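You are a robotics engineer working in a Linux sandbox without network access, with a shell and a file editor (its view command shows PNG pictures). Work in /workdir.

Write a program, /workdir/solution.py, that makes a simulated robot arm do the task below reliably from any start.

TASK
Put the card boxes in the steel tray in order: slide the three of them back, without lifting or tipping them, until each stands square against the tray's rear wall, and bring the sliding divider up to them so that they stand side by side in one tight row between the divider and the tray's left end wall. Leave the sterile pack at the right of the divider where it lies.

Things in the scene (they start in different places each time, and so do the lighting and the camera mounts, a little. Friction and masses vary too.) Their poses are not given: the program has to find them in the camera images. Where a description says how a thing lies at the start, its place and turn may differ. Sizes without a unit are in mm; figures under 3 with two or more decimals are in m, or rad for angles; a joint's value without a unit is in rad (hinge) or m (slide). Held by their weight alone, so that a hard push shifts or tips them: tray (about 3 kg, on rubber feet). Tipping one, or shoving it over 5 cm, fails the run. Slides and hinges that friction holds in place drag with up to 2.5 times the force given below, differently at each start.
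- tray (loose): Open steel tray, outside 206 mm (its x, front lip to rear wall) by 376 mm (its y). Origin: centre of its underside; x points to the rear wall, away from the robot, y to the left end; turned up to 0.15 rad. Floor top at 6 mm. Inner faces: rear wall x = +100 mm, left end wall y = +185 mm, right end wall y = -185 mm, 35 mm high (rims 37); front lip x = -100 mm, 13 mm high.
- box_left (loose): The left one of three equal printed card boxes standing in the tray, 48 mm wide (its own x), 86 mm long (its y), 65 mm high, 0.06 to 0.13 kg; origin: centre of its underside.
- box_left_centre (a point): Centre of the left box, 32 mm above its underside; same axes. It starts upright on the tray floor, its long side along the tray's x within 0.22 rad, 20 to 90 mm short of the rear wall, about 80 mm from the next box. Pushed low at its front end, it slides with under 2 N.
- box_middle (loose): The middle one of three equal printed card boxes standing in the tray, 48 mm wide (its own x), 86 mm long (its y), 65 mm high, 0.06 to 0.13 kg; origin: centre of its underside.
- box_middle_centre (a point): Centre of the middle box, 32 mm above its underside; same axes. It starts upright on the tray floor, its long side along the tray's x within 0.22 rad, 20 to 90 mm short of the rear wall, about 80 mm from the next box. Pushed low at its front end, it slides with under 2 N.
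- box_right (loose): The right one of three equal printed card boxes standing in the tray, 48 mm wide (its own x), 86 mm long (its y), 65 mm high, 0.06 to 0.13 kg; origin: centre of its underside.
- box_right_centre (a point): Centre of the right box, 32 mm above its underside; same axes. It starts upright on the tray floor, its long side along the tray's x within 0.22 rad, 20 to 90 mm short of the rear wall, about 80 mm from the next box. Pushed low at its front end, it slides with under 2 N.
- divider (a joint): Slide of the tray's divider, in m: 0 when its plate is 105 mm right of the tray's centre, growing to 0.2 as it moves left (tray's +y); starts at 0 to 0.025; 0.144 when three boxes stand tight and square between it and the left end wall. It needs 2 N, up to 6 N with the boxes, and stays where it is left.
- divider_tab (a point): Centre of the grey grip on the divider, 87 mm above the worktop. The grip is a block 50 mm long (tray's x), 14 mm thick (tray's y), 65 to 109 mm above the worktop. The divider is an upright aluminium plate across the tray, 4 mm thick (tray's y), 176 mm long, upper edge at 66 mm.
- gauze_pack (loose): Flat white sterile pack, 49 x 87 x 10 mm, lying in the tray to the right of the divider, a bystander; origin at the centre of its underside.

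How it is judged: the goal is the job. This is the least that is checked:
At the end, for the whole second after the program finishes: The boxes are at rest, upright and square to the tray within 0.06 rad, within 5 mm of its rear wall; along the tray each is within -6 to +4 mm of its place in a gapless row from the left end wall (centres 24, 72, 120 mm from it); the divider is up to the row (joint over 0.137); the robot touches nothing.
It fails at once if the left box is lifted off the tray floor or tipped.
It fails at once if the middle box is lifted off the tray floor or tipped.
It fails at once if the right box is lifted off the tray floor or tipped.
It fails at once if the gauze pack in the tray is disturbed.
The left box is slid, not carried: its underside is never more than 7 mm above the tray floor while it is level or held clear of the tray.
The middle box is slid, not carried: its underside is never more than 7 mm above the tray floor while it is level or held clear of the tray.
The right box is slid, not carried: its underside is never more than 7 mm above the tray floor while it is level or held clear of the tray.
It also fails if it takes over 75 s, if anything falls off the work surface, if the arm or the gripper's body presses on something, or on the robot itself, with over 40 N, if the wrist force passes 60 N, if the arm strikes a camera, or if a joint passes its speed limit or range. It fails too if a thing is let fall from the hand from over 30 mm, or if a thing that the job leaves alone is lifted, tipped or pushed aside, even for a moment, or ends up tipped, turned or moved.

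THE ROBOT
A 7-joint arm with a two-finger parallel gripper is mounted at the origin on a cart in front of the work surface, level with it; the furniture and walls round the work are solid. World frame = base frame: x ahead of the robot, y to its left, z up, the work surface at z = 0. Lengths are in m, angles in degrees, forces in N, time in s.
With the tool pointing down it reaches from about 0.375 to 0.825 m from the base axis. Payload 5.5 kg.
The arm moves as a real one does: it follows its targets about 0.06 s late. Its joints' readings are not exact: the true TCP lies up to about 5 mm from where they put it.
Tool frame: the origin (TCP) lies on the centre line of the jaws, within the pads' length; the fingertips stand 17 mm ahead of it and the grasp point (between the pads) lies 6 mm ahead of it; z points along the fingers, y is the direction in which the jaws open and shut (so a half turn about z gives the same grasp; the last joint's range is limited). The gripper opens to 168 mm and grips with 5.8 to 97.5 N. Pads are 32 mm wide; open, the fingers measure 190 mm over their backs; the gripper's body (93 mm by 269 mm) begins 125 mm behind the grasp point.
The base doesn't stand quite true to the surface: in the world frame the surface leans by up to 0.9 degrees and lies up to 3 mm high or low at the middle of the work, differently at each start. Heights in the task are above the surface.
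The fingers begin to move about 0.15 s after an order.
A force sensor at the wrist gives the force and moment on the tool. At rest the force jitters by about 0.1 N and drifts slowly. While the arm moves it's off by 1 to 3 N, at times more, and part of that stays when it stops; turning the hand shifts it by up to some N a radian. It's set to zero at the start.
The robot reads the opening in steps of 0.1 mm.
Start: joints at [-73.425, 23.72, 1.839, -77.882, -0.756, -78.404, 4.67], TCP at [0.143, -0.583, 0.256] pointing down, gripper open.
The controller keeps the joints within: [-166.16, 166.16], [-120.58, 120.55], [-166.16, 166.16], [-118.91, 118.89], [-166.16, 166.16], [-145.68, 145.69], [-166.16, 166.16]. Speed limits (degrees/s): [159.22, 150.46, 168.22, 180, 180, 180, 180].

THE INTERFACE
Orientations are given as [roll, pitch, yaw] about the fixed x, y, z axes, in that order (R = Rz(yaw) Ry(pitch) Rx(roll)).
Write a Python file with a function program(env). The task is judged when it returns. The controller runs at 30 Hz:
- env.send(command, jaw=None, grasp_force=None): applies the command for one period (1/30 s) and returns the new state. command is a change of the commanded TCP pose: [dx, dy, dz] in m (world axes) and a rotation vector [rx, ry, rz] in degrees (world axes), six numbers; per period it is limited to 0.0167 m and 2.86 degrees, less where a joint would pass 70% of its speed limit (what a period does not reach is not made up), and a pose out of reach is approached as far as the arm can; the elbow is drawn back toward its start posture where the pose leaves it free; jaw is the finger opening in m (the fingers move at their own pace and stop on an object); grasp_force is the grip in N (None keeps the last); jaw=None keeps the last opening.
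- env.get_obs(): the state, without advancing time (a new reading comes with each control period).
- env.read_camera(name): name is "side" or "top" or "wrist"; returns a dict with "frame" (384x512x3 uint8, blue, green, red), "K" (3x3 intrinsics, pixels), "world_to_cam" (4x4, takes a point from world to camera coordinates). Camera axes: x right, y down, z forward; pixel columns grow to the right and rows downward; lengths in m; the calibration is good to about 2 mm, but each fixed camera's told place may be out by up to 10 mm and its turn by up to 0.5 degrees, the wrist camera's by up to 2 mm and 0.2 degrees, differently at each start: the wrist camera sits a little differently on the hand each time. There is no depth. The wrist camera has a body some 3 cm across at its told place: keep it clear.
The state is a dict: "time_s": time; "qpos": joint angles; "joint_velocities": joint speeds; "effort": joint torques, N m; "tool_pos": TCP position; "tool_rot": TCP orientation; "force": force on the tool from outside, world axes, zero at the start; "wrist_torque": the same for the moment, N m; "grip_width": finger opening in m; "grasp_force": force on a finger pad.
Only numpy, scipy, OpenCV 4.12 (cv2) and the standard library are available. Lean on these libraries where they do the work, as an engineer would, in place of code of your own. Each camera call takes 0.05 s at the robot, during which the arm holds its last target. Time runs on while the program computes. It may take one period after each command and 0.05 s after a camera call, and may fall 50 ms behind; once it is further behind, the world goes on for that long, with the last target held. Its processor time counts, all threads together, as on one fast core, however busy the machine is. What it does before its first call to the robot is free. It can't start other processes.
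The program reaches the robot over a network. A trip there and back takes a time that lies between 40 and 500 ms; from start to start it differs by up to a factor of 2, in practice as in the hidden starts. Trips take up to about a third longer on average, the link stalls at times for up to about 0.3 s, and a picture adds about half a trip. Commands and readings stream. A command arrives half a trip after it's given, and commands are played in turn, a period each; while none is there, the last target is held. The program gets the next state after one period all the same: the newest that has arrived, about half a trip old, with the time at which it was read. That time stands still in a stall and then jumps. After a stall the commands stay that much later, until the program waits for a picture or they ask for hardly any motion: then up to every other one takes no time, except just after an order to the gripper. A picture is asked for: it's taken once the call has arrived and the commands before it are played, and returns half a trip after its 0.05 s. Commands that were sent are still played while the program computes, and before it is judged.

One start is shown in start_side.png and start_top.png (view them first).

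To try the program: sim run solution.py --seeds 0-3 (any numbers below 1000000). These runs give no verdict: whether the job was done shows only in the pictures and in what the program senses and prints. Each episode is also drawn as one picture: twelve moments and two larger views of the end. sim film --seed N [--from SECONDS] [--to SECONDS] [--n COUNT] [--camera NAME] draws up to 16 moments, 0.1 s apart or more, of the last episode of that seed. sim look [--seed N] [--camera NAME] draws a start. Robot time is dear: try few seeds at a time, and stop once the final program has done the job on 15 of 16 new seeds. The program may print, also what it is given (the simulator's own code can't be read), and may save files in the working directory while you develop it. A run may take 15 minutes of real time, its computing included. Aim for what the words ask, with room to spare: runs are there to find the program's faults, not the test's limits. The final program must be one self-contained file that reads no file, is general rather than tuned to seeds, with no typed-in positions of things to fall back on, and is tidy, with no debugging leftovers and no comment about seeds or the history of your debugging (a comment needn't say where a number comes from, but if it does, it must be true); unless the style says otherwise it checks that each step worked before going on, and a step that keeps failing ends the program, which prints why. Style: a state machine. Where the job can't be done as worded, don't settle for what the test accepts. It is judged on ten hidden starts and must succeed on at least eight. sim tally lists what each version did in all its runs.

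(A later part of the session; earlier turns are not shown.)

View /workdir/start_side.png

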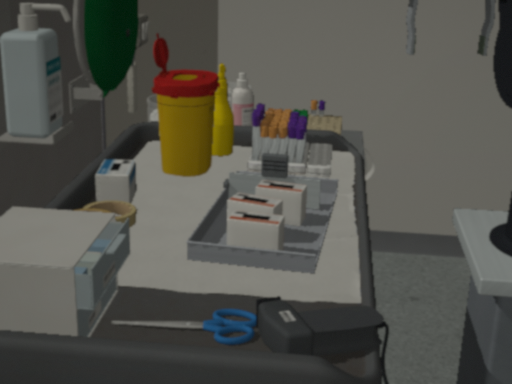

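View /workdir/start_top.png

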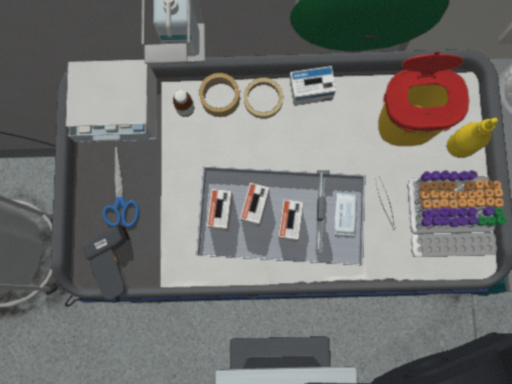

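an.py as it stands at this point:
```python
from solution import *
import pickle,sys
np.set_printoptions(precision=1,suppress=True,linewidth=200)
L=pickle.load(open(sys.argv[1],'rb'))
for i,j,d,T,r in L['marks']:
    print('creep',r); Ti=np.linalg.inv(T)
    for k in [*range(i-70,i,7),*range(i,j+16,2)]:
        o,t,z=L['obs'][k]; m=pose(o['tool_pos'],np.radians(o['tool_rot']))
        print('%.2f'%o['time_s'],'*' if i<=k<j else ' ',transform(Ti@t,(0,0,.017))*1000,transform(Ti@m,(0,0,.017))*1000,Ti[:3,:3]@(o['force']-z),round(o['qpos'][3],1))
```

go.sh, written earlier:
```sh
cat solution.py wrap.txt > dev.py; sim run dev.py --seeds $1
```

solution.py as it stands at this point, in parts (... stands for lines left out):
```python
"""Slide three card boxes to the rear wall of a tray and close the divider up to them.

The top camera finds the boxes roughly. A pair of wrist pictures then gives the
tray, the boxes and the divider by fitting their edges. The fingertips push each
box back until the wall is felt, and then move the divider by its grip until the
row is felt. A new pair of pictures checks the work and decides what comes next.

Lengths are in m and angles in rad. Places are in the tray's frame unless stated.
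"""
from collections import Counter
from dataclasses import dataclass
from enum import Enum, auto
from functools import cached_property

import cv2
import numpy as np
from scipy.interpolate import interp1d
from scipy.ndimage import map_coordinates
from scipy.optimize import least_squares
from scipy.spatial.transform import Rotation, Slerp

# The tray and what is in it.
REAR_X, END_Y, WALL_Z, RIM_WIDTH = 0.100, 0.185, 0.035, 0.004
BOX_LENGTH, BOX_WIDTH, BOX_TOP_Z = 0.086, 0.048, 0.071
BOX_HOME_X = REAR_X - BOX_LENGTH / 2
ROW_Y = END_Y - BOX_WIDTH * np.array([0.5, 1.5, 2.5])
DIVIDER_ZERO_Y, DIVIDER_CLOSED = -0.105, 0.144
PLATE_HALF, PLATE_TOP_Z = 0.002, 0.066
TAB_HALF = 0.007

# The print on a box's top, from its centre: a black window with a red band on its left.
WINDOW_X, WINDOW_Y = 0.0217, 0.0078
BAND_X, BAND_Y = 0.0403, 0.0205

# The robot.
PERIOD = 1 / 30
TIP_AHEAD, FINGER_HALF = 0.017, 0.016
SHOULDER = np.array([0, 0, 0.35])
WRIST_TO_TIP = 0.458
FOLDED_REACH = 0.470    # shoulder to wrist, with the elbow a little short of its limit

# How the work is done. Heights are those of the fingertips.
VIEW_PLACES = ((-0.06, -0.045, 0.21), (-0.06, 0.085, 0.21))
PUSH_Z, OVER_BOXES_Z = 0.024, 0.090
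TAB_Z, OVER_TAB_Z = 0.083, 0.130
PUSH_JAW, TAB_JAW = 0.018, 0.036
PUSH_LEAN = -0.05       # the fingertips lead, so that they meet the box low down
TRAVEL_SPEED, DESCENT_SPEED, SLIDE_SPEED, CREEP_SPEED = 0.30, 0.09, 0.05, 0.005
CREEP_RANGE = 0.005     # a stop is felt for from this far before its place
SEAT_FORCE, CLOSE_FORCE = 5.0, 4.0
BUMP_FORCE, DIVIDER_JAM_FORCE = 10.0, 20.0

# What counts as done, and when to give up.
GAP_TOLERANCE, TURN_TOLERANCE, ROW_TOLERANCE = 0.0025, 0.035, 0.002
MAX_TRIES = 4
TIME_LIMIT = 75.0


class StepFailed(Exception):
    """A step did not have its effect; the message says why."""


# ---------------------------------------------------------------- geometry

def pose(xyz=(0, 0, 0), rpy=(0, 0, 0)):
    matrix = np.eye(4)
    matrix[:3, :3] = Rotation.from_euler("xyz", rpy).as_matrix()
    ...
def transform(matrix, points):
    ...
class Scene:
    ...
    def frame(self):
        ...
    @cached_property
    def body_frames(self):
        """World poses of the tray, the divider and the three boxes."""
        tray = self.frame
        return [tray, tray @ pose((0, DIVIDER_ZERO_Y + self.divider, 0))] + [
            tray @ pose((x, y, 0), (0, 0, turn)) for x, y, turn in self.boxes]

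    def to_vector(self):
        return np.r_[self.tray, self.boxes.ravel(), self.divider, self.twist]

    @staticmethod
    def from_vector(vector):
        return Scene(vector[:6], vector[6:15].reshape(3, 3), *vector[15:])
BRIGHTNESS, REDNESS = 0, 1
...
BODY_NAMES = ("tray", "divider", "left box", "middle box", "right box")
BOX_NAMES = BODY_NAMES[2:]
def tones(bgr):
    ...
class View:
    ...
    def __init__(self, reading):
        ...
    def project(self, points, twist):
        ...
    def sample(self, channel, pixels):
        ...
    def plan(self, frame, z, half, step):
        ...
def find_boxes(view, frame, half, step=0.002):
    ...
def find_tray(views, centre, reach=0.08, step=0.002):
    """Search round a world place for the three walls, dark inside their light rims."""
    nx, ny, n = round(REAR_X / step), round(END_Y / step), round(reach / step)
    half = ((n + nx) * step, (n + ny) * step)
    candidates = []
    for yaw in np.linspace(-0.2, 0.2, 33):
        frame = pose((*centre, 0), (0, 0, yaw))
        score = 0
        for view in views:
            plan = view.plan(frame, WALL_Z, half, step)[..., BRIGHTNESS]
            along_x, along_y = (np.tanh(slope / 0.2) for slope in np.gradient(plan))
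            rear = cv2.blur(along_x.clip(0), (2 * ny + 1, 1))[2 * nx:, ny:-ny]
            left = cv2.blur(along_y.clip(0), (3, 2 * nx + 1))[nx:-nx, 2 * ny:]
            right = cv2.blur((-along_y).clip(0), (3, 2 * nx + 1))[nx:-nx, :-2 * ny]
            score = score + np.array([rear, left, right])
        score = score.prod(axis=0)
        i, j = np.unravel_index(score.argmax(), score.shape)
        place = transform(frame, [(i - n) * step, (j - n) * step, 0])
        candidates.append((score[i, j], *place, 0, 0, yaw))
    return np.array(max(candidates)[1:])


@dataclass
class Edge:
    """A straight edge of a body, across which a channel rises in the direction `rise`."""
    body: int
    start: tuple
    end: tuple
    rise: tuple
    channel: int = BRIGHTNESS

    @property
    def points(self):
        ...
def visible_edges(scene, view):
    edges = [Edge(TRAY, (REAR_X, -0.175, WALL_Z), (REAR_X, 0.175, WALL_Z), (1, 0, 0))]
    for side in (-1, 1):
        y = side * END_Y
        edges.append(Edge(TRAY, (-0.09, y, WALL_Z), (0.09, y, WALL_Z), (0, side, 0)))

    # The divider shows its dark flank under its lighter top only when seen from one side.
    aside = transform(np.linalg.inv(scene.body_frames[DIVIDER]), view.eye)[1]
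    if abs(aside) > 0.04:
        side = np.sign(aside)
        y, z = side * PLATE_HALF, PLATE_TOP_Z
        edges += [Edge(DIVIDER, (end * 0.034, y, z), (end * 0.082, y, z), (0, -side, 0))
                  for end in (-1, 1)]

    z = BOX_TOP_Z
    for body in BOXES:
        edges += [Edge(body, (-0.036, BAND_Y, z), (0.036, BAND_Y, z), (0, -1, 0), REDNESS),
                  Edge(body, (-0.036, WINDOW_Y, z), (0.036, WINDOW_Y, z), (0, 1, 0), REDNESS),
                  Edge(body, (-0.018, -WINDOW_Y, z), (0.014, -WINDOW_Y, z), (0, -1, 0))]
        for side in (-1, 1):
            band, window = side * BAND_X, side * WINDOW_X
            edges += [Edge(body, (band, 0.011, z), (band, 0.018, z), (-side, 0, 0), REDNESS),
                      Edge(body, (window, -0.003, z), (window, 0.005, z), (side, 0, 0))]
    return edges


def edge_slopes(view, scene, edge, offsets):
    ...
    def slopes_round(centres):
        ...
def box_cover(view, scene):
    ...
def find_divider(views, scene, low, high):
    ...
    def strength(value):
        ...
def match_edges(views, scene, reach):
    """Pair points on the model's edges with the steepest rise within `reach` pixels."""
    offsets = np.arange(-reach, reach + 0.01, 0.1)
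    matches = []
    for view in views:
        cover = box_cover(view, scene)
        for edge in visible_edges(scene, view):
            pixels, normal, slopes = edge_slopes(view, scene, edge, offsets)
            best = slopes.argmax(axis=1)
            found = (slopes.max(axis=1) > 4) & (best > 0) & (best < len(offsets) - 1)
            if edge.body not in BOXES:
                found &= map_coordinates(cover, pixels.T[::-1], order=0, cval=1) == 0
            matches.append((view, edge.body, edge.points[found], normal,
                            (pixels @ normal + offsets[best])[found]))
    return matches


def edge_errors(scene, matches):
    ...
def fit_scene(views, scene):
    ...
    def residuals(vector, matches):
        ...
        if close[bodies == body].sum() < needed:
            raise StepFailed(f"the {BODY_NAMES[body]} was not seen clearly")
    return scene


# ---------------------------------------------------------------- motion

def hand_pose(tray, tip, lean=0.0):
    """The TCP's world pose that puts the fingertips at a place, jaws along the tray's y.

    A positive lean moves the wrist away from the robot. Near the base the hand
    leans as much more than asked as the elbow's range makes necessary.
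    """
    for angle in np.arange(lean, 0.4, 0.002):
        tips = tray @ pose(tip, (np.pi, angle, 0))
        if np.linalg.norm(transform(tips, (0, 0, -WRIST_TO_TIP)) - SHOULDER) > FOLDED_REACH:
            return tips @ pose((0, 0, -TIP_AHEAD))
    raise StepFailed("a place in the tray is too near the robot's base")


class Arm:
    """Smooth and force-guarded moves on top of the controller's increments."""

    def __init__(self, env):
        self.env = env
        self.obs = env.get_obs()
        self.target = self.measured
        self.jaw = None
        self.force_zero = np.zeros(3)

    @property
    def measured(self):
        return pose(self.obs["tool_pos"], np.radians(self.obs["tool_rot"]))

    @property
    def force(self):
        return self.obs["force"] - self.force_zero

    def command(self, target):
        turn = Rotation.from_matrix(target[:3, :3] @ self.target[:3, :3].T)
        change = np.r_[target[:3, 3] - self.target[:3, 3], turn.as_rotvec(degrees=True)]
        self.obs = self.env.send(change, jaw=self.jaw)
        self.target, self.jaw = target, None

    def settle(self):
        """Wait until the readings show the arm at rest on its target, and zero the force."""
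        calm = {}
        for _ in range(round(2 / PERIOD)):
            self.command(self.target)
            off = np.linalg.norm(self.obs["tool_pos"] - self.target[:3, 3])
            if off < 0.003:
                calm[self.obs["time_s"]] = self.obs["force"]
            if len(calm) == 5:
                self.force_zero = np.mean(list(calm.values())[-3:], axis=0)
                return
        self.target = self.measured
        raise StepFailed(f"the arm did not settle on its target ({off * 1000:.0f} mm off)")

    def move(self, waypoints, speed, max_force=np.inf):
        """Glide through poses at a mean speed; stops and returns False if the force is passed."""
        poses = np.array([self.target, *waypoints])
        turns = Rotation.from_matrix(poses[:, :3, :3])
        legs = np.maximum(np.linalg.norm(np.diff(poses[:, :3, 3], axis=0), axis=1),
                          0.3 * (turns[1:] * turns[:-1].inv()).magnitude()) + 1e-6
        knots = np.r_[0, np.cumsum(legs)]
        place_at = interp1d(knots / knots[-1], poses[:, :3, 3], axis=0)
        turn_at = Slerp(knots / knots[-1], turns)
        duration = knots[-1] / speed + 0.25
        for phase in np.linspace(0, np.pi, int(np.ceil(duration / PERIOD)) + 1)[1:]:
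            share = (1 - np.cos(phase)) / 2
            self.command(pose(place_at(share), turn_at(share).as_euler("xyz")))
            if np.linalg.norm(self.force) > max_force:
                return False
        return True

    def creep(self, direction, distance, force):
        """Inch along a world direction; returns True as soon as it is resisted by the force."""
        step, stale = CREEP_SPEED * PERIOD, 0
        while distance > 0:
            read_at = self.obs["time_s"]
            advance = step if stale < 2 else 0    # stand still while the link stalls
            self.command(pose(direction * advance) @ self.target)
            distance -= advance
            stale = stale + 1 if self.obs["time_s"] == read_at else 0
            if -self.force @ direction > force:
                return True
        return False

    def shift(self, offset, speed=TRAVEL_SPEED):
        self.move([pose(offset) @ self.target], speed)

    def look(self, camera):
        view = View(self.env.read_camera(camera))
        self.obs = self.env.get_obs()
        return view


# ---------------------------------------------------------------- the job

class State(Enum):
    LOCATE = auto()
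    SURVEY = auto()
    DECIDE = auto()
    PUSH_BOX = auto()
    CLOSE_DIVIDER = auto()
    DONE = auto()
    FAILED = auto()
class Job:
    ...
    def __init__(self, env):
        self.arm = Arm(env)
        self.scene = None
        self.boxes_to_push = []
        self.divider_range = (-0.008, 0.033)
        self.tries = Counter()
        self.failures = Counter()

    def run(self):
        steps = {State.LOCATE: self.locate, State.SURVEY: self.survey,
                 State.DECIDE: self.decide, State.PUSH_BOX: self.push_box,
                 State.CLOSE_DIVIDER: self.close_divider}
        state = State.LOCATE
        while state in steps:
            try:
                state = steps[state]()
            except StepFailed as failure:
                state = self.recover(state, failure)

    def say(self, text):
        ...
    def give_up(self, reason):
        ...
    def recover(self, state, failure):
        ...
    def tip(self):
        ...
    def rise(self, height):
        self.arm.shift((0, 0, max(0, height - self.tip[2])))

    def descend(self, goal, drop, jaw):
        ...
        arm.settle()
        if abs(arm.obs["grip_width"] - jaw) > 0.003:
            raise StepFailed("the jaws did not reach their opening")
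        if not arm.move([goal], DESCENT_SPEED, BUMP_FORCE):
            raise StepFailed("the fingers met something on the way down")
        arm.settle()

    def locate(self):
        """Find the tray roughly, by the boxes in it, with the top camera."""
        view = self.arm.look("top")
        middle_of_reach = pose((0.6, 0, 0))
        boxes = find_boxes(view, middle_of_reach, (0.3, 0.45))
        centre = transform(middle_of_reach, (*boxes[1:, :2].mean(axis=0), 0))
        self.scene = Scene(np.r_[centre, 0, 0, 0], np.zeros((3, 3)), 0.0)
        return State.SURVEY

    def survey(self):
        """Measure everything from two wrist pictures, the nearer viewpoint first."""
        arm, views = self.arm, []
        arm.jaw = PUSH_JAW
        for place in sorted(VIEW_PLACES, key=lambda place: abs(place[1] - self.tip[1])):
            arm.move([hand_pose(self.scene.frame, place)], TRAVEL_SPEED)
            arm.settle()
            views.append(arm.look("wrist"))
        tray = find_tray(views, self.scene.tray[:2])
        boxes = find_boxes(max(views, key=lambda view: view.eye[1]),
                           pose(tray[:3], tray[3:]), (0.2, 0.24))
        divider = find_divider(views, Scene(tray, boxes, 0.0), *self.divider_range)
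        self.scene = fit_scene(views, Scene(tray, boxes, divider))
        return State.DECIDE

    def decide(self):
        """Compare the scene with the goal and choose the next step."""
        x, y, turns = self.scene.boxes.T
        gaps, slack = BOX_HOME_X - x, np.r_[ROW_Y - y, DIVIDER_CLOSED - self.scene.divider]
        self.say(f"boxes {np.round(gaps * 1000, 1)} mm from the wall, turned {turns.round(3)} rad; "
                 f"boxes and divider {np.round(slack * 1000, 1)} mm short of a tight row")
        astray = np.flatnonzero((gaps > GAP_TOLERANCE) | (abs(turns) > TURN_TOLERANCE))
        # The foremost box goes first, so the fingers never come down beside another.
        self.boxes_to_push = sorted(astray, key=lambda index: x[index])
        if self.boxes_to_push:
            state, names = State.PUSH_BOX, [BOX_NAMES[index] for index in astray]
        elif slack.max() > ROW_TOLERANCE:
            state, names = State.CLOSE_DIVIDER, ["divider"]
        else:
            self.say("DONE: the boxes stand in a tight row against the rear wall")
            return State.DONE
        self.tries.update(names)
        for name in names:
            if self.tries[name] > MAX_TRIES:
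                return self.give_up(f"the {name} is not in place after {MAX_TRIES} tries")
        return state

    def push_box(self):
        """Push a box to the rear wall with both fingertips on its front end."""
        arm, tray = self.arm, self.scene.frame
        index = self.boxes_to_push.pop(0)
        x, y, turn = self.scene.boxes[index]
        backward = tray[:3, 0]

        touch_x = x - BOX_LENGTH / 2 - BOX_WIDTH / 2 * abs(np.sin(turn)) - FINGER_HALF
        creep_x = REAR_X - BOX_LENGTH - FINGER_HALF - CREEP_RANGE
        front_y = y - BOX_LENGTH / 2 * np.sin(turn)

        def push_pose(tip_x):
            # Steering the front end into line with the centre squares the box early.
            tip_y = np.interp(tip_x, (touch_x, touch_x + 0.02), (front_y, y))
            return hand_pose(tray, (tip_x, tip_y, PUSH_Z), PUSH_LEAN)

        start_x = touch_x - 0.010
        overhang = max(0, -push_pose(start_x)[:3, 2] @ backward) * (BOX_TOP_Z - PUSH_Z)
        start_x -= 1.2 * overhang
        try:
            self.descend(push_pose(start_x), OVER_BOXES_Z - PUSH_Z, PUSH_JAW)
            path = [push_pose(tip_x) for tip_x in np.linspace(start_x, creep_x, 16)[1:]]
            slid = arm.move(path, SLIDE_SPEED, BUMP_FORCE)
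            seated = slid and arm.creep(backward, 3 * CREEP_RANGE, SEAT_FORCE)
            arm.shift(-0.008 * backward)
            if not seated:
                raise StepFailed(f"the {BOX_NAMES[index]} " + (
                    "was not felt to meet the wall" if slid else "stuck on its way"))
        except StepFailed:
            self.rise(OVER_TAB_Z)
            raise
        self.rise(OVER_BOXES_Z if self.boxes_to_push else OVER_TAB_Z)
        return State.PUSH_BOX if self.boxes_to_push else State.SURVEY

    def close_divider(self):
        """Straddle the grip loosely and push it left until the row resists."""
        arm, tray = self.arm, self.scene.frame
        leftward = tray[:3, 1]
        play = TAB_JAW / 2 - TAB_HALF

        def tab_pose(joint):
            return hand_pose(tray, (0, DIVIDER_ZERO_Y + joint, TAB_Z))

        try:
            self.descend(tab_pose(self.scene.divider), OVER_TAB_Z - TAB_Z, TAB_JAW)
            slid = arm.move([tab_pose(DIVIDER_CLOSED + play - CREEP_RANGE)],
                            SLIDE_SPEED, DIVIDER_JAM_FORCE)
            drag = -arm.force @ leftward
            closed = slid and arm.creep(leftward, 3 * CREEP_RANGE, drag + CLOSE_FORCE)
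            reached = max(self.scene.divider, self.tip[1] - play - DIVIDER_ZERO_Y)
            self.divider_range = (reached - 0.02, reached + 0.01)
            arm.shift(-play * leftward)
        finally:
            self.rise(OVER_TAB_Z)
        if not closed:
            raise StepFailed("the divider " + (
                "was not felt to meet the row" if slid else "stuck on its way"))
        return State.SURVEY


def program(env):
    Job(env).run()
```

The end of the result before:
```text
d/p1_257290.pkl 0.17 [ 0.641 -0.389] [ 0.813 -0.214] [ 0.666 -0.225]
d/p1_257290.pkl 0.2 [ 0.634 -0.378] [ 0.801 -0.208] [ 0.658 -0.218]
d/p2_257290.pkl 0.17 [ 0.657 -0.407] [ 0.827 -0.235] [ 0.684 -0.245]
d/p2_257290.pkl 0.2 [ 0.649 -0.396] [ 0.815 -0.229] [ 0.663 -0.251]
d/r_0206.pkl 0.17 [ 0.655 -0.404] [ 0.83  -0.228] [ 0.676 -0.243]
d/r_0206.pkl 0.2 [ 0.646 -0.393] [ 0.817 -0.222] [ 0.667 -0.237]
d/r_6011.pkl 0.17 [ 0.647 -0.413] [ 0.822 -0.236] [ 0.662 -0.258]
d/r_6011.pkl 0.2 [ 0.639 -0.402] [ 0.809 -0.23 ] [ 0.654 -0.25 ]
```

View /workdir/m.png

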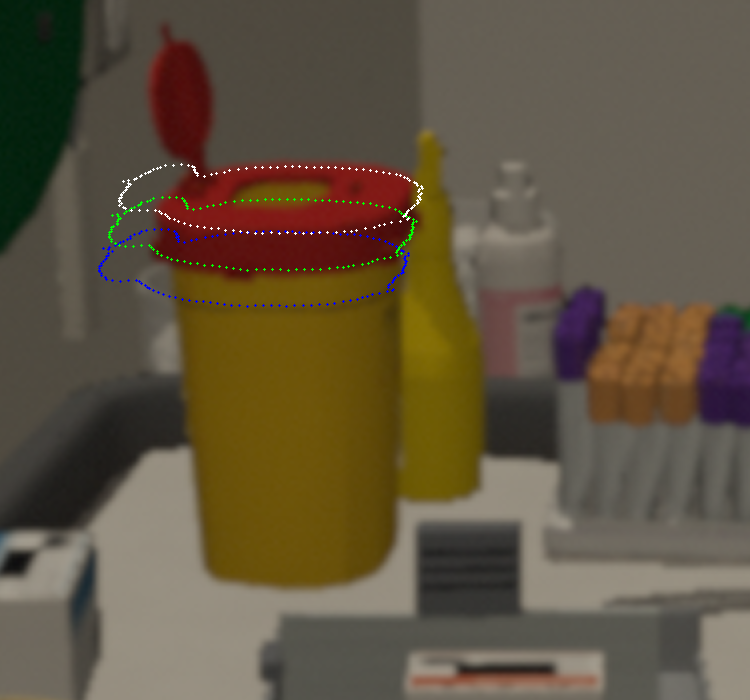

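```bash
cd /workdir; python3 - <<'E'
s=open('solution.py').read()
def rep(a,b):
    global s
    assert a in s,a
    s=s.replace(a,b)
rep("""The fingertips push each
box back until the wall is felt, and then move the divider by its grip until the
row is felt. A new pair of pictures checks the work and decides what comes next.
""","""The fingertips push each
box back until the wall is felt, gather the three against the left end wall, and
move the divider by its grip until the row is felt. After each of these stages a
new pair of pictures checks the work and decides what comes next.

The divider is not used to gather the boxes: its grip is thicker than its plate
and overlaps the top front corner of the right box, so it would turn them askew.
""")
rep("""DIVIDER_ZERO_Y, DIVIDER_CLOSED = -0.105, 0.144
PLATE_HALF, PLATE_TOP_Z = 0.002, 0.066
TAB_HALF = 0.007
""","""DIVIDER_ZERO_Y = -0.105
PLATE_HALF, PLATE_TOP_Z, TAB_HALF = 0.002, 0.066, 0.007
ROW_END_Y = END_Y - 3 * BOX_WIDTH
DIVIDER_CLOSED = ROW_END_Y - TAB_HALF - DIVIDER_ZERO_Y    # where its grip meets the row
""")
rep("TIP_AHEAD, FINGER_HALF = 0.017, 0.016","TIP_AHEAD, FINGER_HALF, FINGER_THICKNESS = 0.017, 0.016, 0.011")
a=s.index("PUSH_Z, OVER_BOXES_Z =");b=s.index("\n\nclass StepFailed")
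s=s[:a]+'''PUSH_Z, GATHER_Z, OVER_BOXES_Z = 0.024, 0.020, 0.090
TAB_Z, OVER_TAB_Z = 0.087, 0.125
PUSH_JAW, TAB_JAW = 0.018, 0.036
PUSH_LEAN = -0.05       # the fingertips lead, so that they meet the box low down
GATHER_ROLL = 0.09      # the same, sideways
GATHER_LEAN = -0.13     # keeps the gripper's body away from the things behind the tray
GATHER_ROOM = 0.030     # the gap that the shut fingers need between divider and box
TRAVEL_SPEED, DESCENT_SPEED, SLIDE_SPEED, CREEP_SPEED = 0.30, 0.10, 0.06, 0.005
CREEP_RANGE = 0.005     # a stop is felt for from this far before its place
SEAT_FORCE, GATHER_FORCE = 4.5, 7.0
CLOSE_FORCE = 2.5       # on top of the divider's drag
BUMP_FORCE, JAM_FORCE = 10.0, 14.0

# What counts as done, and when to give up.
GAP_TOLERANCE, TURN_TOLERANCE, ROW_TOLERANCE, DIVIDER_TOLERANCE = 0.003, 0.03, 0.002, 0.0005
MAX_TRIES = 3
LAST_START = 66.0       # s; a step begun later would not end within the time allowed
'''+s[b:]
rep("""    channel: int = BRIGHTNESS
""","""    channel: int = BRIGHTNESS
    behind_boxes: bool = False
""")
rep("""    edges = [Edge(TRAY, (REAR_X, -0.175, WALL_Z), (REAR_X, 0.175, WALL_Z), (1, 0, 0))]
    for side in (-1, 1):
        y = side * END_Y
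        edges.append(Edge(TRAY, (-0.09, y, WALL_Z), (0.09, y, WALL_Z), (0, side, 0)))
""","""    \"\"\"The edges to fit: the walls' inner rims, the divider's top and the boxes' print.\"\"\"
    z = WALL_Z
    edges = [Edge(TRAY, (REAR_X, -0.175, z), (REAR_X, 0.175, z), (1, 0, 0), behind_boxes=True)]
    for side in (-1, 1):
        y = side * END_Y
        edges.append(Edge(TRAY, (-0.09, y, z), (0.09, y, z), (0, side, 0), behind_boxes=True))
""")
rep("""(0, -side, 0))
                  for end in (-1, 1)]""","""(0, -side, 0),
                       behind_boxes=side > 0) for end in (-1, 1)]""")
rep("if edge.body not in BOXES:","if edge.behind_boxes:")
rep("def hand_pose(tray, tip, lean=0.0):","def hand_pose(scene, tip, lean=0.0, roll=0.0):")
rep("""from the robot. Near the base the hand
    leans as much more than asked as the elbow's range makes necessary.""","""from the robot, a positive roll to the right.
    Near the base the hand leans as much more than asked as the elbow's range demands.""")
rep("tips = tray @ pose(tip, (np.pi, angle, 0))","tips = scene.frame @ pose(tip, (np.pi + roll, angle, -scene.twist))")
rep("    CLOSE_DIVIDER = auto()","    GATHER = auto()\n    CLOSE_DIVIDER = auto()")
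rep("                 State.CLOSE_DIVIDER: self","                 State.GATHER: self.gather, State.CLOSE_DIVIDER: self")
rep("        self.tries = Counter()","        self.divider_drag = 0.0\n        self.tries = Counter()")
rep("""            try:
                state = steps[state]()
""","""            if self.arm.obs["time_s"] > LAST_START and state not in (State.SURVEY, State.DECIDE):
                state = self.give_up(f"no time is left for {state.name}")
                continue
            try:
                state = steps[state]()
""")
rep("""        arm.jaw = PUSH_JAW
        for place in sorted(VIEW_PLACES, key=lambda place: abs(place[1] - self.tip[1])):
            arm.move([hand_pose(self.scene.frame, place)], TRAVEL_SPEED)""","""        arm.jaw = PUSH_JAW
        # Other viewpoints after a failure put the hand's shadow somewhere else.
        places = VIEW_PLACES + self.failures[State.SURVEY] * np.array([-0.015, 0.01, 0.02])
        for place in sorted(places, key=lambda place: abs(place[1] - self.tip[1])):
            arm.move([hand_pose(self.scene, place)], TRAVEL_SPEED)""")
a=s.index("    def decide(self)")
s=s[:a]+'''    def decide(self):
        """Compare the scene with the goal and choose the next step."""
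        scene = self.scene
        x, y, turns = scene.boxes.T
        gaps, slack = BOX_HOME_X - x, ROW_Y - y
        self.say(f"boxes {np.round(gaps * 1000, 1)} mm from the rear wall, "
                 f"{np.round(slack * 1000, 1)} mm from a tight row, turned {turns.round(3)} rad; "
                 f"divider at {scene.divider:.4f}")
        astray = np.flatnonzero((gaps > GAP_TOLERANCE) | (abs(turns) > TURN_TOLERANCE))
        loose = slack.max() > ROW_TOLERANCE
        # The foremost box goes first, so the fingers never come down beside another.
        self.boxes_to_push = sorted(astray, key=lambda index: x[index])
        if self.boxes_to_push:
            state, names = State.PUSH_BOX, [BOX_NAMES[index] for index in astray]
        elif loose and scene.room > GATHER_ROOM:
            state, names = State.GATHER, ["row"]
        elif loose or scene.divider < DIVIDER_CLOSED - DIVIDER_TOLERANCE:
            state, names = State.CLOSE_DIVIDER, ["divider"]
        else:
            self.say("DONE: the boxes stand in a tight row against the rear wall")
            return State.DONE
        self.tries.update(names)
        for name in names:
            if self.tries[name] > MAX_TRIES:
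                return self.give_up(f"the {name} is not in place after {MAX_TRIES} tries")
        return state

    def push_box(self):
        """Push a box to the rear wall with both fingertips on its front end."""
        arm, scene = self.arm, self.scene
        index = self.boxes_to_push.pop(0)
        x, y, turn = scene.boxes[index]
        backward = scene.frame[:3, 0]
        # Once the row is gathered, the end wall and the divider leave room only for shut jaws.
        jaw = PUSH_JAW if ROW_Y[-1] - scene.boxes[-1, 1] > GATHER_ROOM else 0.0

        touch_x = x - BOX_LENGTH / 2 - BOX_WIDTH / 2 * abs(np.sin(turn)) - FINGER_HALF
        creep_x = REAR_X - BOX_LENGTH - FINGER_HALF - CREEP_RANGE
        front_y = y - BOX_LENGTH / 2 * np.sin(turn)

        def push_pose(tip_x):
            # Steering the front end into line with the centre squares the box early.
            tip_y = np.interp(tip_x, (touch_x, touch_x + 0.02), (front_y, y))
            return hand_pose(scene, (tip_x, tip_y, PUSH_Z), PUSH_LEAN)

        start_x = touch_x - 0.010
        overhang = max(0, -push_pose(start_x)[:3, 2] @ backward) * (BOX_TOP_Z - PUSH_Z)
        start_x -= 1.2 * overhang
        self.descend(push_pose(start_x), OVER_BOXES_Z - PUSH_Z, jaw)
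        path = [push_pose(tip_x) for tip_x in np.linspace(start_x, creep_x, 16)[1:]]
        self.slide(BOX_NAMES[index], path, backward)
        self.seat(BOX_NAMES[index], backward, SEAT_FORCE)
        self.rise(OVER_BOXES_Z)
        return State.PUSH_BOX if self.boxes_to_push else State.SURVEY

    def gather(self):
        """Push the boxes along the rear wall to the left end with the back of a finger."""
        scene = self.scene
        x, y, _ = scene.boxes[-1]
        leftward = scene.frame[:3, 1]
        start_y = y - BOX_WIDTH / 2 - min(scene.room / 2, 0.02)
        creep_y = ROW_END_Y - FINGER_THICKNESS - CREEP_RANGE

        def gather_pose(tip_y):
            roll = np.interp(tip_y, (start_y, start_y + 0.02), (0, GATHER_ROLL))
            return hand_pose(scene, (x, tip_y, GATHER_Z), GATHER_LEAN, roll)

        self.descend(gather_pose(start_y), OVER_TAB_Z - GATHER_Z, 0.0)
        path = [gather_pose(tip_y) for tip_y in np.linspace(start_y, creep_y, 16)[1:]]
        self.slide("row", path, leftward)
        self.seat("row", leftward, GATHER_FORCE)
        return State.SURVEY

    def close_divider(self):
        """Straddle the grip loosely and push it left until the row resists."""
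        scene = self.scene
        leftward = scene.frame[:3, 1]
        play = TAB_JAW / 2 - TAB_HALF

        def tab_pose(joint):
            return hand_pose(scene, (0, DIVIDER_ZERO_Y + joint, TAB_Z))

        self.descend(tab_pose(scene.divider), OVER_TAB_Z - TAB_Z, TAB_JAW)
        self.divider_range = (scene.divider - 0.005, DIVIDER_CLOSED + 0.012)
        self.slide("divider", [tab_pose(DIVIDER_CLOSED + play - CREEP_RANGE)], leftward)
        self.divider_range = (DIVIDER_CLOSED - 0.012, DIVIDER_CLOSED + 0.012)
        self.divider_drag = max(self.divider_drag, -self.arm.force @ leftward)
        self.seat("divider", leftward, self.divider_drag + CLOSE_FORCE)
        return State.SURVEY


def program(env):
    Job(env).run()
'''
rep("""    def locate(self):""","""    def slide(self, name, path, direction):
        \"\"\"Push a thing along a path that ends just short of its stop.\"\"\"
        if not self.arm.move(path, SLIDE_SPEED, JAM_FORCE):
            self.arm.back_off(direction)
            raise StepFailed(f"the {name} stuck on its way")

    def seat(self, name, direction, force):
        \"\"\"Push a thing the last millimetres, until its stop is felt, and let go of it.\"\"\"
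        felt = self.arm.creep(direction, 3 * CREEP_RANGE, force)
        self.arm.back_off(direction)
        if not felt:
            raise StepFailed(f"the {name} was not felt to meet its stop")

    def locate(self):""")
rep("""        self.arm.shift((0, 0, max(0, height - self.tip[2])))
""","""        if self.tip[2] < height:
            self.arm.move([pose((0, 0, height - self.tip[2])) @ self.arm.target], TRAVEL_SPEED)
""")
rep("""    def shift(self, offset, speed=TRAVEL_SPEED):
        self.move([pose(offset) @ self.target], speed)
""","""    def back_off(self, direction):
        \"\"\"Retreat from a push, to a little behind where the arm was last read to be.\"\"\"
        lead = (self.target[:3, 3] - self.obs["tool_pos"]) @ direction
        self.move([pose(-(lead + 0.006) * direction) @ self.target], TRAVEL_SPEED)
""")
rep("""        arm, views = self.arm, []
""","""        arm, views = self.arm, []
        self.rise(OVER_TAB_Z)
""")
open('solution.py','w').write(s)
E
sed -i 's/(job.scene.tray\*1000).round(1)/(job.scene.tray*1000).round(1).tolist()/' wrap.txt
cp wrap.txt wrap0.txt
sed -i 's/    try: job.run()/    try:\n        job.run(); job.arm.jaw=.16\n        job.arm.move([job.scene.frame@pose((-.045,.028,.135),(np.pi,-.22,0))@pose((0,0,-.017))],.2); job.arm.settle(); job.arm.look("wrist")/' wrap.txt; sh go.sh 2; cp wrap0.txt wrap.txt
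```

```text
seed 2: stopped at 26.17 s: the program stopped with an error, or used up its computing time (26.17 s, 0.62 s of it while the program computed)
  peaks (forces smoothed over 0.04 s; joint_speed as a share of its limit): {'wrist_N': 12.69, 'joint_speed': 0.23}
  printed:
    Traceback (most recent call last):
      File "/workdir/dev.py", line 653, in program
        job.run(); job.arm.jaw=.16
        ~~~~~~~^^
      File "/workdir/dev.py", line 462, in run
        state = steps[state]()
      File "/workdir/dev.py", line 650, in decide
        L['scenes'].append(job.scene.to_vector()); print('     tray',(job.scene.tray*1000).round(1).tolist(),round(job.scene.twist,4)); return de()
                                                                                                                                               ~~^^
      File "/workdir/dev.py", line 555, in decide
        elif loose and scene.room > GATHER_ROOM:
                       ^^^^^^^^^^
    AttributeError: 'Scene' object has no attribute 'room'
         tray [567.0, -9.8, -1.0, 1.6, 5.4, -119.1] 0.0127
      4.9 s  boxes [55.  52.1 63. ] mm from the rear wall, [16.5 50.7 81.5] mm from a tight row, turned [-0.192 -0.028  0.08 ] rad; divider at 0.0219
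         tray [566.6, -9.7, -0.4, 4.6, 14.8, -116.3] 0.0136
     26.1 s  boxes [1.3 1.5 1.7] mm from the rear wall, [16.9 50.3 82.5] mm from a tight row, turned [ 0.003 -0.    -0.007] rad; divider at 0.0220
    d/r_0206.pkl
seed 2 drawn, picture: /workdir/pics/film_12_2.png
1 run
```

```bash
cd /workdir; python3 - <<'E'
s=open('solution.py').read()
s=s.replace('''    def to_vector(self):''','''    @property
    def room(self):
        """The gap between the divider's plate and the right box."""
        return self.boxes[-1, 1] - BOX_WIDTH / 2 - (DIVIDER_ZERO_Y + self.divider + PLATE_HALF)

    def to_vector(self):''')
open('solution.py','w').write(s)
E
sed -i 's/    try: job.run()/    try:\n        job.run(); job.arm.jaw=.16\n        job.arm.move([job.scene.frame@pose((-.02,.028,.135),(np.pi,0,0))@pose((0,0,-.017))],.2); job.arm.settle(); job.arm.look("wrist")/' wrap.txt; sh go.sh 2; cp wrap0.txt wrap.txt;  python3 an.py d/r_0206.pkl 2>/dev/null| awk '/creep/{n++} n==4||n==5'; python3 -c "
import pickle,cv2
L=pickle.load(open('d/r_0206.pkl','rb'));cv2.imwrite('m.png',cv2.resize(L['pics'][-1]['frame'][20:240,30:330],None,fx=4.5,fy=4.5,interpolation=cv2.INTER_CUBIC))"; sim film --seed 2 --from 27.5 --to 32 --n 8 --camera side;  cp $(ls -t pics/*|head -1) m2.png
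```

View /workdir/m.png

View /workdir/m2.png

```text
seed 2: ran (58.88 s, 2.21 s of it while the program computed)
  peaks (forces smoothed over 0.04 s; joint_speed as a share of its limit): {'wrist_N': 12.69, 'joint_speed': 0.23}
  printed:
         tray [567.0, -9.8, -1.0, 1.6, 5.4, -119.1] 0.0127
      4.9 s  boxes [55.  52.1 63. ] mm from the rear wall, [16.5 50.7 81.5] mm from a tight row, turned [-0.192 -0.028  0.08 ] rad; divider at 0.0219
         tray [566.6, -9.7, -0.4, 4.6, 14.8, -116.3] 0.0136
     26.1 s  boxes [1.3 1.5 1.7] mm from the rear wall, [16.9 50.3 82.5] mm from a tight row, turned [ 0.003 -0.    -0.007] rad; divider at 0.0220
         tray [566.2, -9.6, -0.1, 4.3, 14.2, -115.3] 0.0148
     36.8 s  boxes [1.1 1.8 3.4] mm from the rear wall, [ 1.   0.4 -0.4] mm from a tight row, turned [0.015 0.009 0.008] rad; divider at 0.0183
         tray [566.5, -9.8, -0.1, 4.3, 16.6, -116.6] 0.013
     45.5 s  boxes [1.5 2.  1.7] mm from the rear wall, [ 1.   0.3 -0.3] mm from a tight row, turned [0.014 0.012 0.007] rad; divider at 0.0183
         tray [565.9, -9.6, 0.3, 2.4, 15.8, -113.8] 0.0146
     55.6 s  boxes [0.8 1.2 0.9] mm from the rear wall, [ 1.1  0.5 -0.2] mm from a tight row, turned [0.01  0.007 0.007] rad; divider at 0.1401
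     55.6 s  DONE: the boxes stand in a tight row against the rear wall
    d/r_0206.pkl
seed 2 drawn, picture: /workdir/pics/film_13_2.png
1 run
creep True
28.69   [ 55.1 -61.2  32.6] [ 54.7 -62.   51.7] [ 1.   0.5 -0.2] -96.0
28.93   [ 55.3 -61.3  20.6] [ 55.  -61.4  29.5] [0.  2.8 0.9] -97.0
29.15   [ 55.3 -61.3  20. ] [ 55.  -61.6  20.1] [0.4 2.1 1.3] -97.4
29.39   [ 55.3 -59.8  20. ] [ 55.1 -61.5  19.9] [-0.4 -0.8 -0.2] -97.4
29.62   [ 55.3 -53.3  20. ] [ 55.  -59.8  19. ] [ 0.3 -1.7 -1.4] -97.4
29.86   [ 55.3 -41.8  20. ] [ 57.  -52.3  20.1] [ 0.3 -2.  -1.6] -97.5
30.09   [ 55.3 -23.7  20. ] [ 56.3 -41.3  20.8] [ 0.1 -3.3 -2.1] -97.5
30.32   [55.3 -5.3 20. ] [ 54.9 -20.3  20.5] [ 0.5 -2.3  0. ] -97.6
30.56   [55.3 10.6 20. ] [54.  -1.4 20.8] [ 0.4 -2.6 -2. ] -97.6
30.79   [55.3 21.2 20. ] [54.2 12.8 21.2] [-0.1 -2.3 -2. ] -97.6
31.02 * [55.3 25.  20. ] [54.  21.2 20.7] [-0.3 -5.4  1.6] -97.5
31.09 * [55.3 25.3 20. ] [54.4 23.2 20.5] [-0.6 -4.8  1.5] -97.5
31.15 * [55.3 25.7 20. ] [54.6 24.2 20.4] [-0.7 -4.8  1.4] -97.4
31.22 * [55.3 26.  20. ] [54.7 24.7 20.3] [-1.2 -5.1  1.3] -97.4
31.29 * [55.3 26.3 20. ] [54.8 24.7 20.3] [-1.4 -4.8  0.8] -97.4
31.35 * [55.3 26.7 20. ] [54.8 24.8 20.3] [-1.1 -4.8  0.1] -97.4
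31.43 * [55.3 27.  20. ] [54.9 25.2 20.4] [-0.5 -3.7 -0.7] -97.4
31.49 * [55.3 27.3 20. ] [55.  25.7 20.4] [-0.3 -3.5 -1.4] -97.3
31.56 * [55.3 27.7 20. ] [55.2 26.2 20.4] [-0.6 -3.2 -1.9] -97.3
31.62 * [55.3 28.  20. ] [55.3 26.6 20.4] [-0.4 -3.2 -1.8] -97.3
31.69 * [55.3 28.3 20. ] [55.3 27.  20.4] [-0.5 -2.9 -2. ] -97.3
31.76 * [55.3 28.7 20. ] [55.3 27.4 20.5] [-0.3 -2.9 -2.2] -97.3
31.82 * [55.3 29.  20. ] [55.3 27.7 20.5] [-0.2 -2.8 -2.1] -97.3
31.89 * [55.3 29.3 20. ] [55.4 28.  20.5] [-0.3 -2.6 -2.2] -97.3
31.96 * [55.3 29.7 20. ] [55.4 28.3 20.5] [-0.5 -2.7 -2.3] -97.3
32.02 * [55.3 30.  20. ] [55.4 28.6 20.5] [-0.7 -2.6 -2.1] -97.3
32.09 * [55.3 30.3 20. ] [55.4 28.9 20.5] [-0.5 -3.  -2.3] -97.3
32.16 * [55.3 30.7 20. ] [55.4 29.3 20.5] [-0.3 -2.7 -2.2] -97.3
32.23 * [55.3 31.  20. ] [55.4 29.6 20.5] [-0.4 -2.9 -2.1] -97.3
32.29 * [55.3 31.3 20. ] [55.4 29.9 20.5] [-0.2 -2.8 -2.2] -97.3
32.36 * [55.3 31.7 20. ] [55.4 30.2 20.5] [-0.2 -2.8 -2. ] -97.2
32.42 * [55.3 32.  20. ] [55.4 30.6 20.5] [-0.4 -3.  -2.1] -97.2
32.48 * [55.3 32.3 20. ] [55.4 30.8 20.5] [-0.6 -3.  -1.9] -97.2
32.48 * [55.3 32.7 20. ] [55.4 30.8 20.5] [-0.6 -3.  -1.9] -97.2
32.62 * [55.3 32.8 20. ] [55.4 31.6 20.5] [-0.8 -3.5 -2. ] -97.2
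32.68 * [55.3 33.2 20. ] [55.4 31.8 20.5] [-0.5 -3.2 -2. ] -97.2
32.76 * [55.3 33.5 20. ] [55.4 32.  20.5] [-0.7 -3.2 -1.7] -97.2
32.83 * [55.3 33.8 20. ] [55.3 32.2 20.5] [-1.1 -5.8 -1.7] -97.2
32.88 * [55.3 34.2 20. ] [55.3 32.2 20.5] [-1.  -6.6 -1.1] -97.2
32.96   [55.3 34.5 20. ] [55.2 32.3 20.5] [-1.3 -9.1 -0.2] -97.2
33.02   [55.3 33.5 20. ] [55.1 32.3 20.5] [ -1.5 -10.2   0.2] -97.2
33.09   [55.3 31.1 20. ] [55.1 32.4 20.5] [ -2.6 -12.2  -0.3] -97.2
33.16   [55.3 28.3 20. ] [55.1 32.4 20.5] [ -2.6 -13.5   0.4] -97.2
33.23   [55.3 26.5 20. ] [55.1 32.4 20.5] [ -2.7 -11.5   0.1] -97.2
33.29   [55.3 26.3 20.7] [55.2 32.1 20.5] [-1.3 -2.1 -1.1] -97.2
33.36   [55.2 26.3 26.3] [55.4 30.8 20.5] [-0.1 -0.9 -1.2] -97.2
33.42   [55.  26.3 36.9] [55.7 28.3 20.5] [-0.1 -1.8 -1.4] -97.2
creep True
37.69   [-39.4   6.7 153.6] [-51.5 -32.5 197.5] [-1.  -1.6  1.7] -94.2
37.92   [-22.4  50.3 106.2] [-36.2  11.6 150.5] [-0.4  0.3  0.5] -96.7
38.16   [-16.6  65.3  90. ] [-21.1  56.  101.8] [ 0.9  2.7 -1.7] -98.0
38.39   [-16.6  65.3  90. ] [-17.6  66.   89.3] [-0.6  0.9 -0.4] -98.1
38.62   [-16.5  65.3  82.8] [-17.6  65.9  89.3] [ 0.2 -0.4  0.1] -98.1
38.86   [-16.1  65.2  60.7] [-12.9  65.2  84.8] [ 0.3 -0.5  1.2] -98.4
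39.08   [-15.8  65.1  36.4] [-15.7  64.4  58.1] [ 0.1 -0.5 -0.3] -99.7
39.33   [-15.6  65.   24.2] [-16.   64.5  33.6] [ 0.4 -1.  -0.2] -100.8
39.55   [-15.6  65.   24. ] [-16.1  64.5  23.6] [ 0.4 -0.6 -0.7] -101.2
39.78   [-12.4  65.   24. ] [-16.2  64.5  23.7] [-0.1 -0.1  0.5] -101.2
40.02 * [-7. 65. 24.] [-11.3  66.   25.1] [-0.2  0.3  1.3] -100.7
40.09 * [-6.7 65.  24. ] [-8.3 66.4 25.6] [0.1 0.4 0.7] -100.2
40.16 * [-6.3 65.  24. ] [-6.4 65.9 25.3] [ 0.6 -0.6  0.9] -99.9
40.23 * [-6. 65. 24.] [-6.  65.  24.7] [ 0.5 -0.5  0.8] -99.8
40.29 * [-5.7 65.  24. ] [-6.5 64.3 24.3] [-0.2 -0.1  0.3] -99.8
40.36 * [-5.3 65.  24. ] [-6.5 63.9 24.3] [-0.3 -0.2  0.4] -99.7
40.38 * [-5. 65. 24.] [-6.4 63.9 24.4] [-0.1  0.1  0.4] -99.7
40.49 * [-4.7 65.  24. ] [-5.6 64.5 24.7] [-0.4  0.   0.5] -99.6
40.56 * [-4.3 65.  24. ] [-5.2 64.7 24.8] [-0.3 -0.   0.4] -99.5
40.62 * [-4. 65. 24.] [-5.  64.8 24.7] [-0.5  0.3  0.5] -99.5
40.69 * [-3.7 65.  24. ] [-4.8 64.8 24.6] [-0.5  0.3  0.4] -99.4
40.75 * [-3.3 65.  24. ] [-4.5 64.8 24.5] [-0.5  0.   0.6] -99.4
40.83 * [-3. 65. 24.] [-4.1 64.8 24.5] [-0.3  0.3  0.4] -99.3
40.89 * [-2.7 65.  24. ] [-3.8 64.8 24.5] [-0.5  0.4  0.4] -99.3
40.96 * [-2.3 65.  24. ] [-3.5 64.8 24.5] [-0.8  0.4  0.6] -99.2
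41.02 * [-2. 65. 24.] [-3.3 64.8 24.5] [-1.4  0.5  1.1] -99.2
41.09 * [-1.7 65.  24. ] [-3.  64.8 24.5] [-1.3  0.4  1.3] -99.1
41.16 * [-1.3 65.  24. ] [-2.6 64.8 24.5] [-1.   0.1  1.1] -99.1
41.23 * [-1. 65. 24.] [-2.2 64.8 24.5] [-1.1  0.1  1.2] -99.0
41.29 * [-0.7 65.  24. ] [-1.8 64.8 24.5] [-1.   0.   0.9] -98.9
41.35 * [-0.3 65.  24. ] [-1.5 64.8 24.5] [-1.   0.1  0.9] -98.9
41.42 * [ 0. 65. 24.] [-1.2 64.8 24.5] [-1.4 -0.1  1. ] -98.8
41.48 * [ 0.3 65.  24. ] [-1.1 64.8 24.5] [-3.1  0.8  2.8] -98.8
41.55 * [ 0.7 65.  24. ] [-1.1 64.8 24.4] [-4.6  0.5  4.3] -98.7
41.62   [ 0.6 65.  24. ] [-1.  64.7 24.4] [-6.8  1.3  5.7] -98.7
41.68   [-1.1 65.  24. ] [-1.  64.7 24.3] [-8.2  1.7  6.9] -98.7
41.76   [-3.8 65.  24. ] [-1.  64.7 24.3] [-9.7  1.8  7.8] -98.6
41.83   [-6.2 65.  24. ] [-1.  64.7 24.2] [-10.3   1.6   8.3] -98.6
41.89   [-7.1 65.  24. ] [-1.  64.7 24.2] [-9.6  1.6  7.5] -98.6
41.96   [-7.1 65.  26.9] [-2.  64.3 23.6] [0.8 0.7 0.7] -98.7
42.02   [-7.2 65.1 34.9] [-4.5 64.1 22.8] [ 0.2 -0.3  0.3] -99.1
42.09   [-7.4 65.1 46.8] [-7.3 64.1 22.6] [-1.2  0.2  0.2] -99.5
picture: /workdir/pics/part_1_2.png
```

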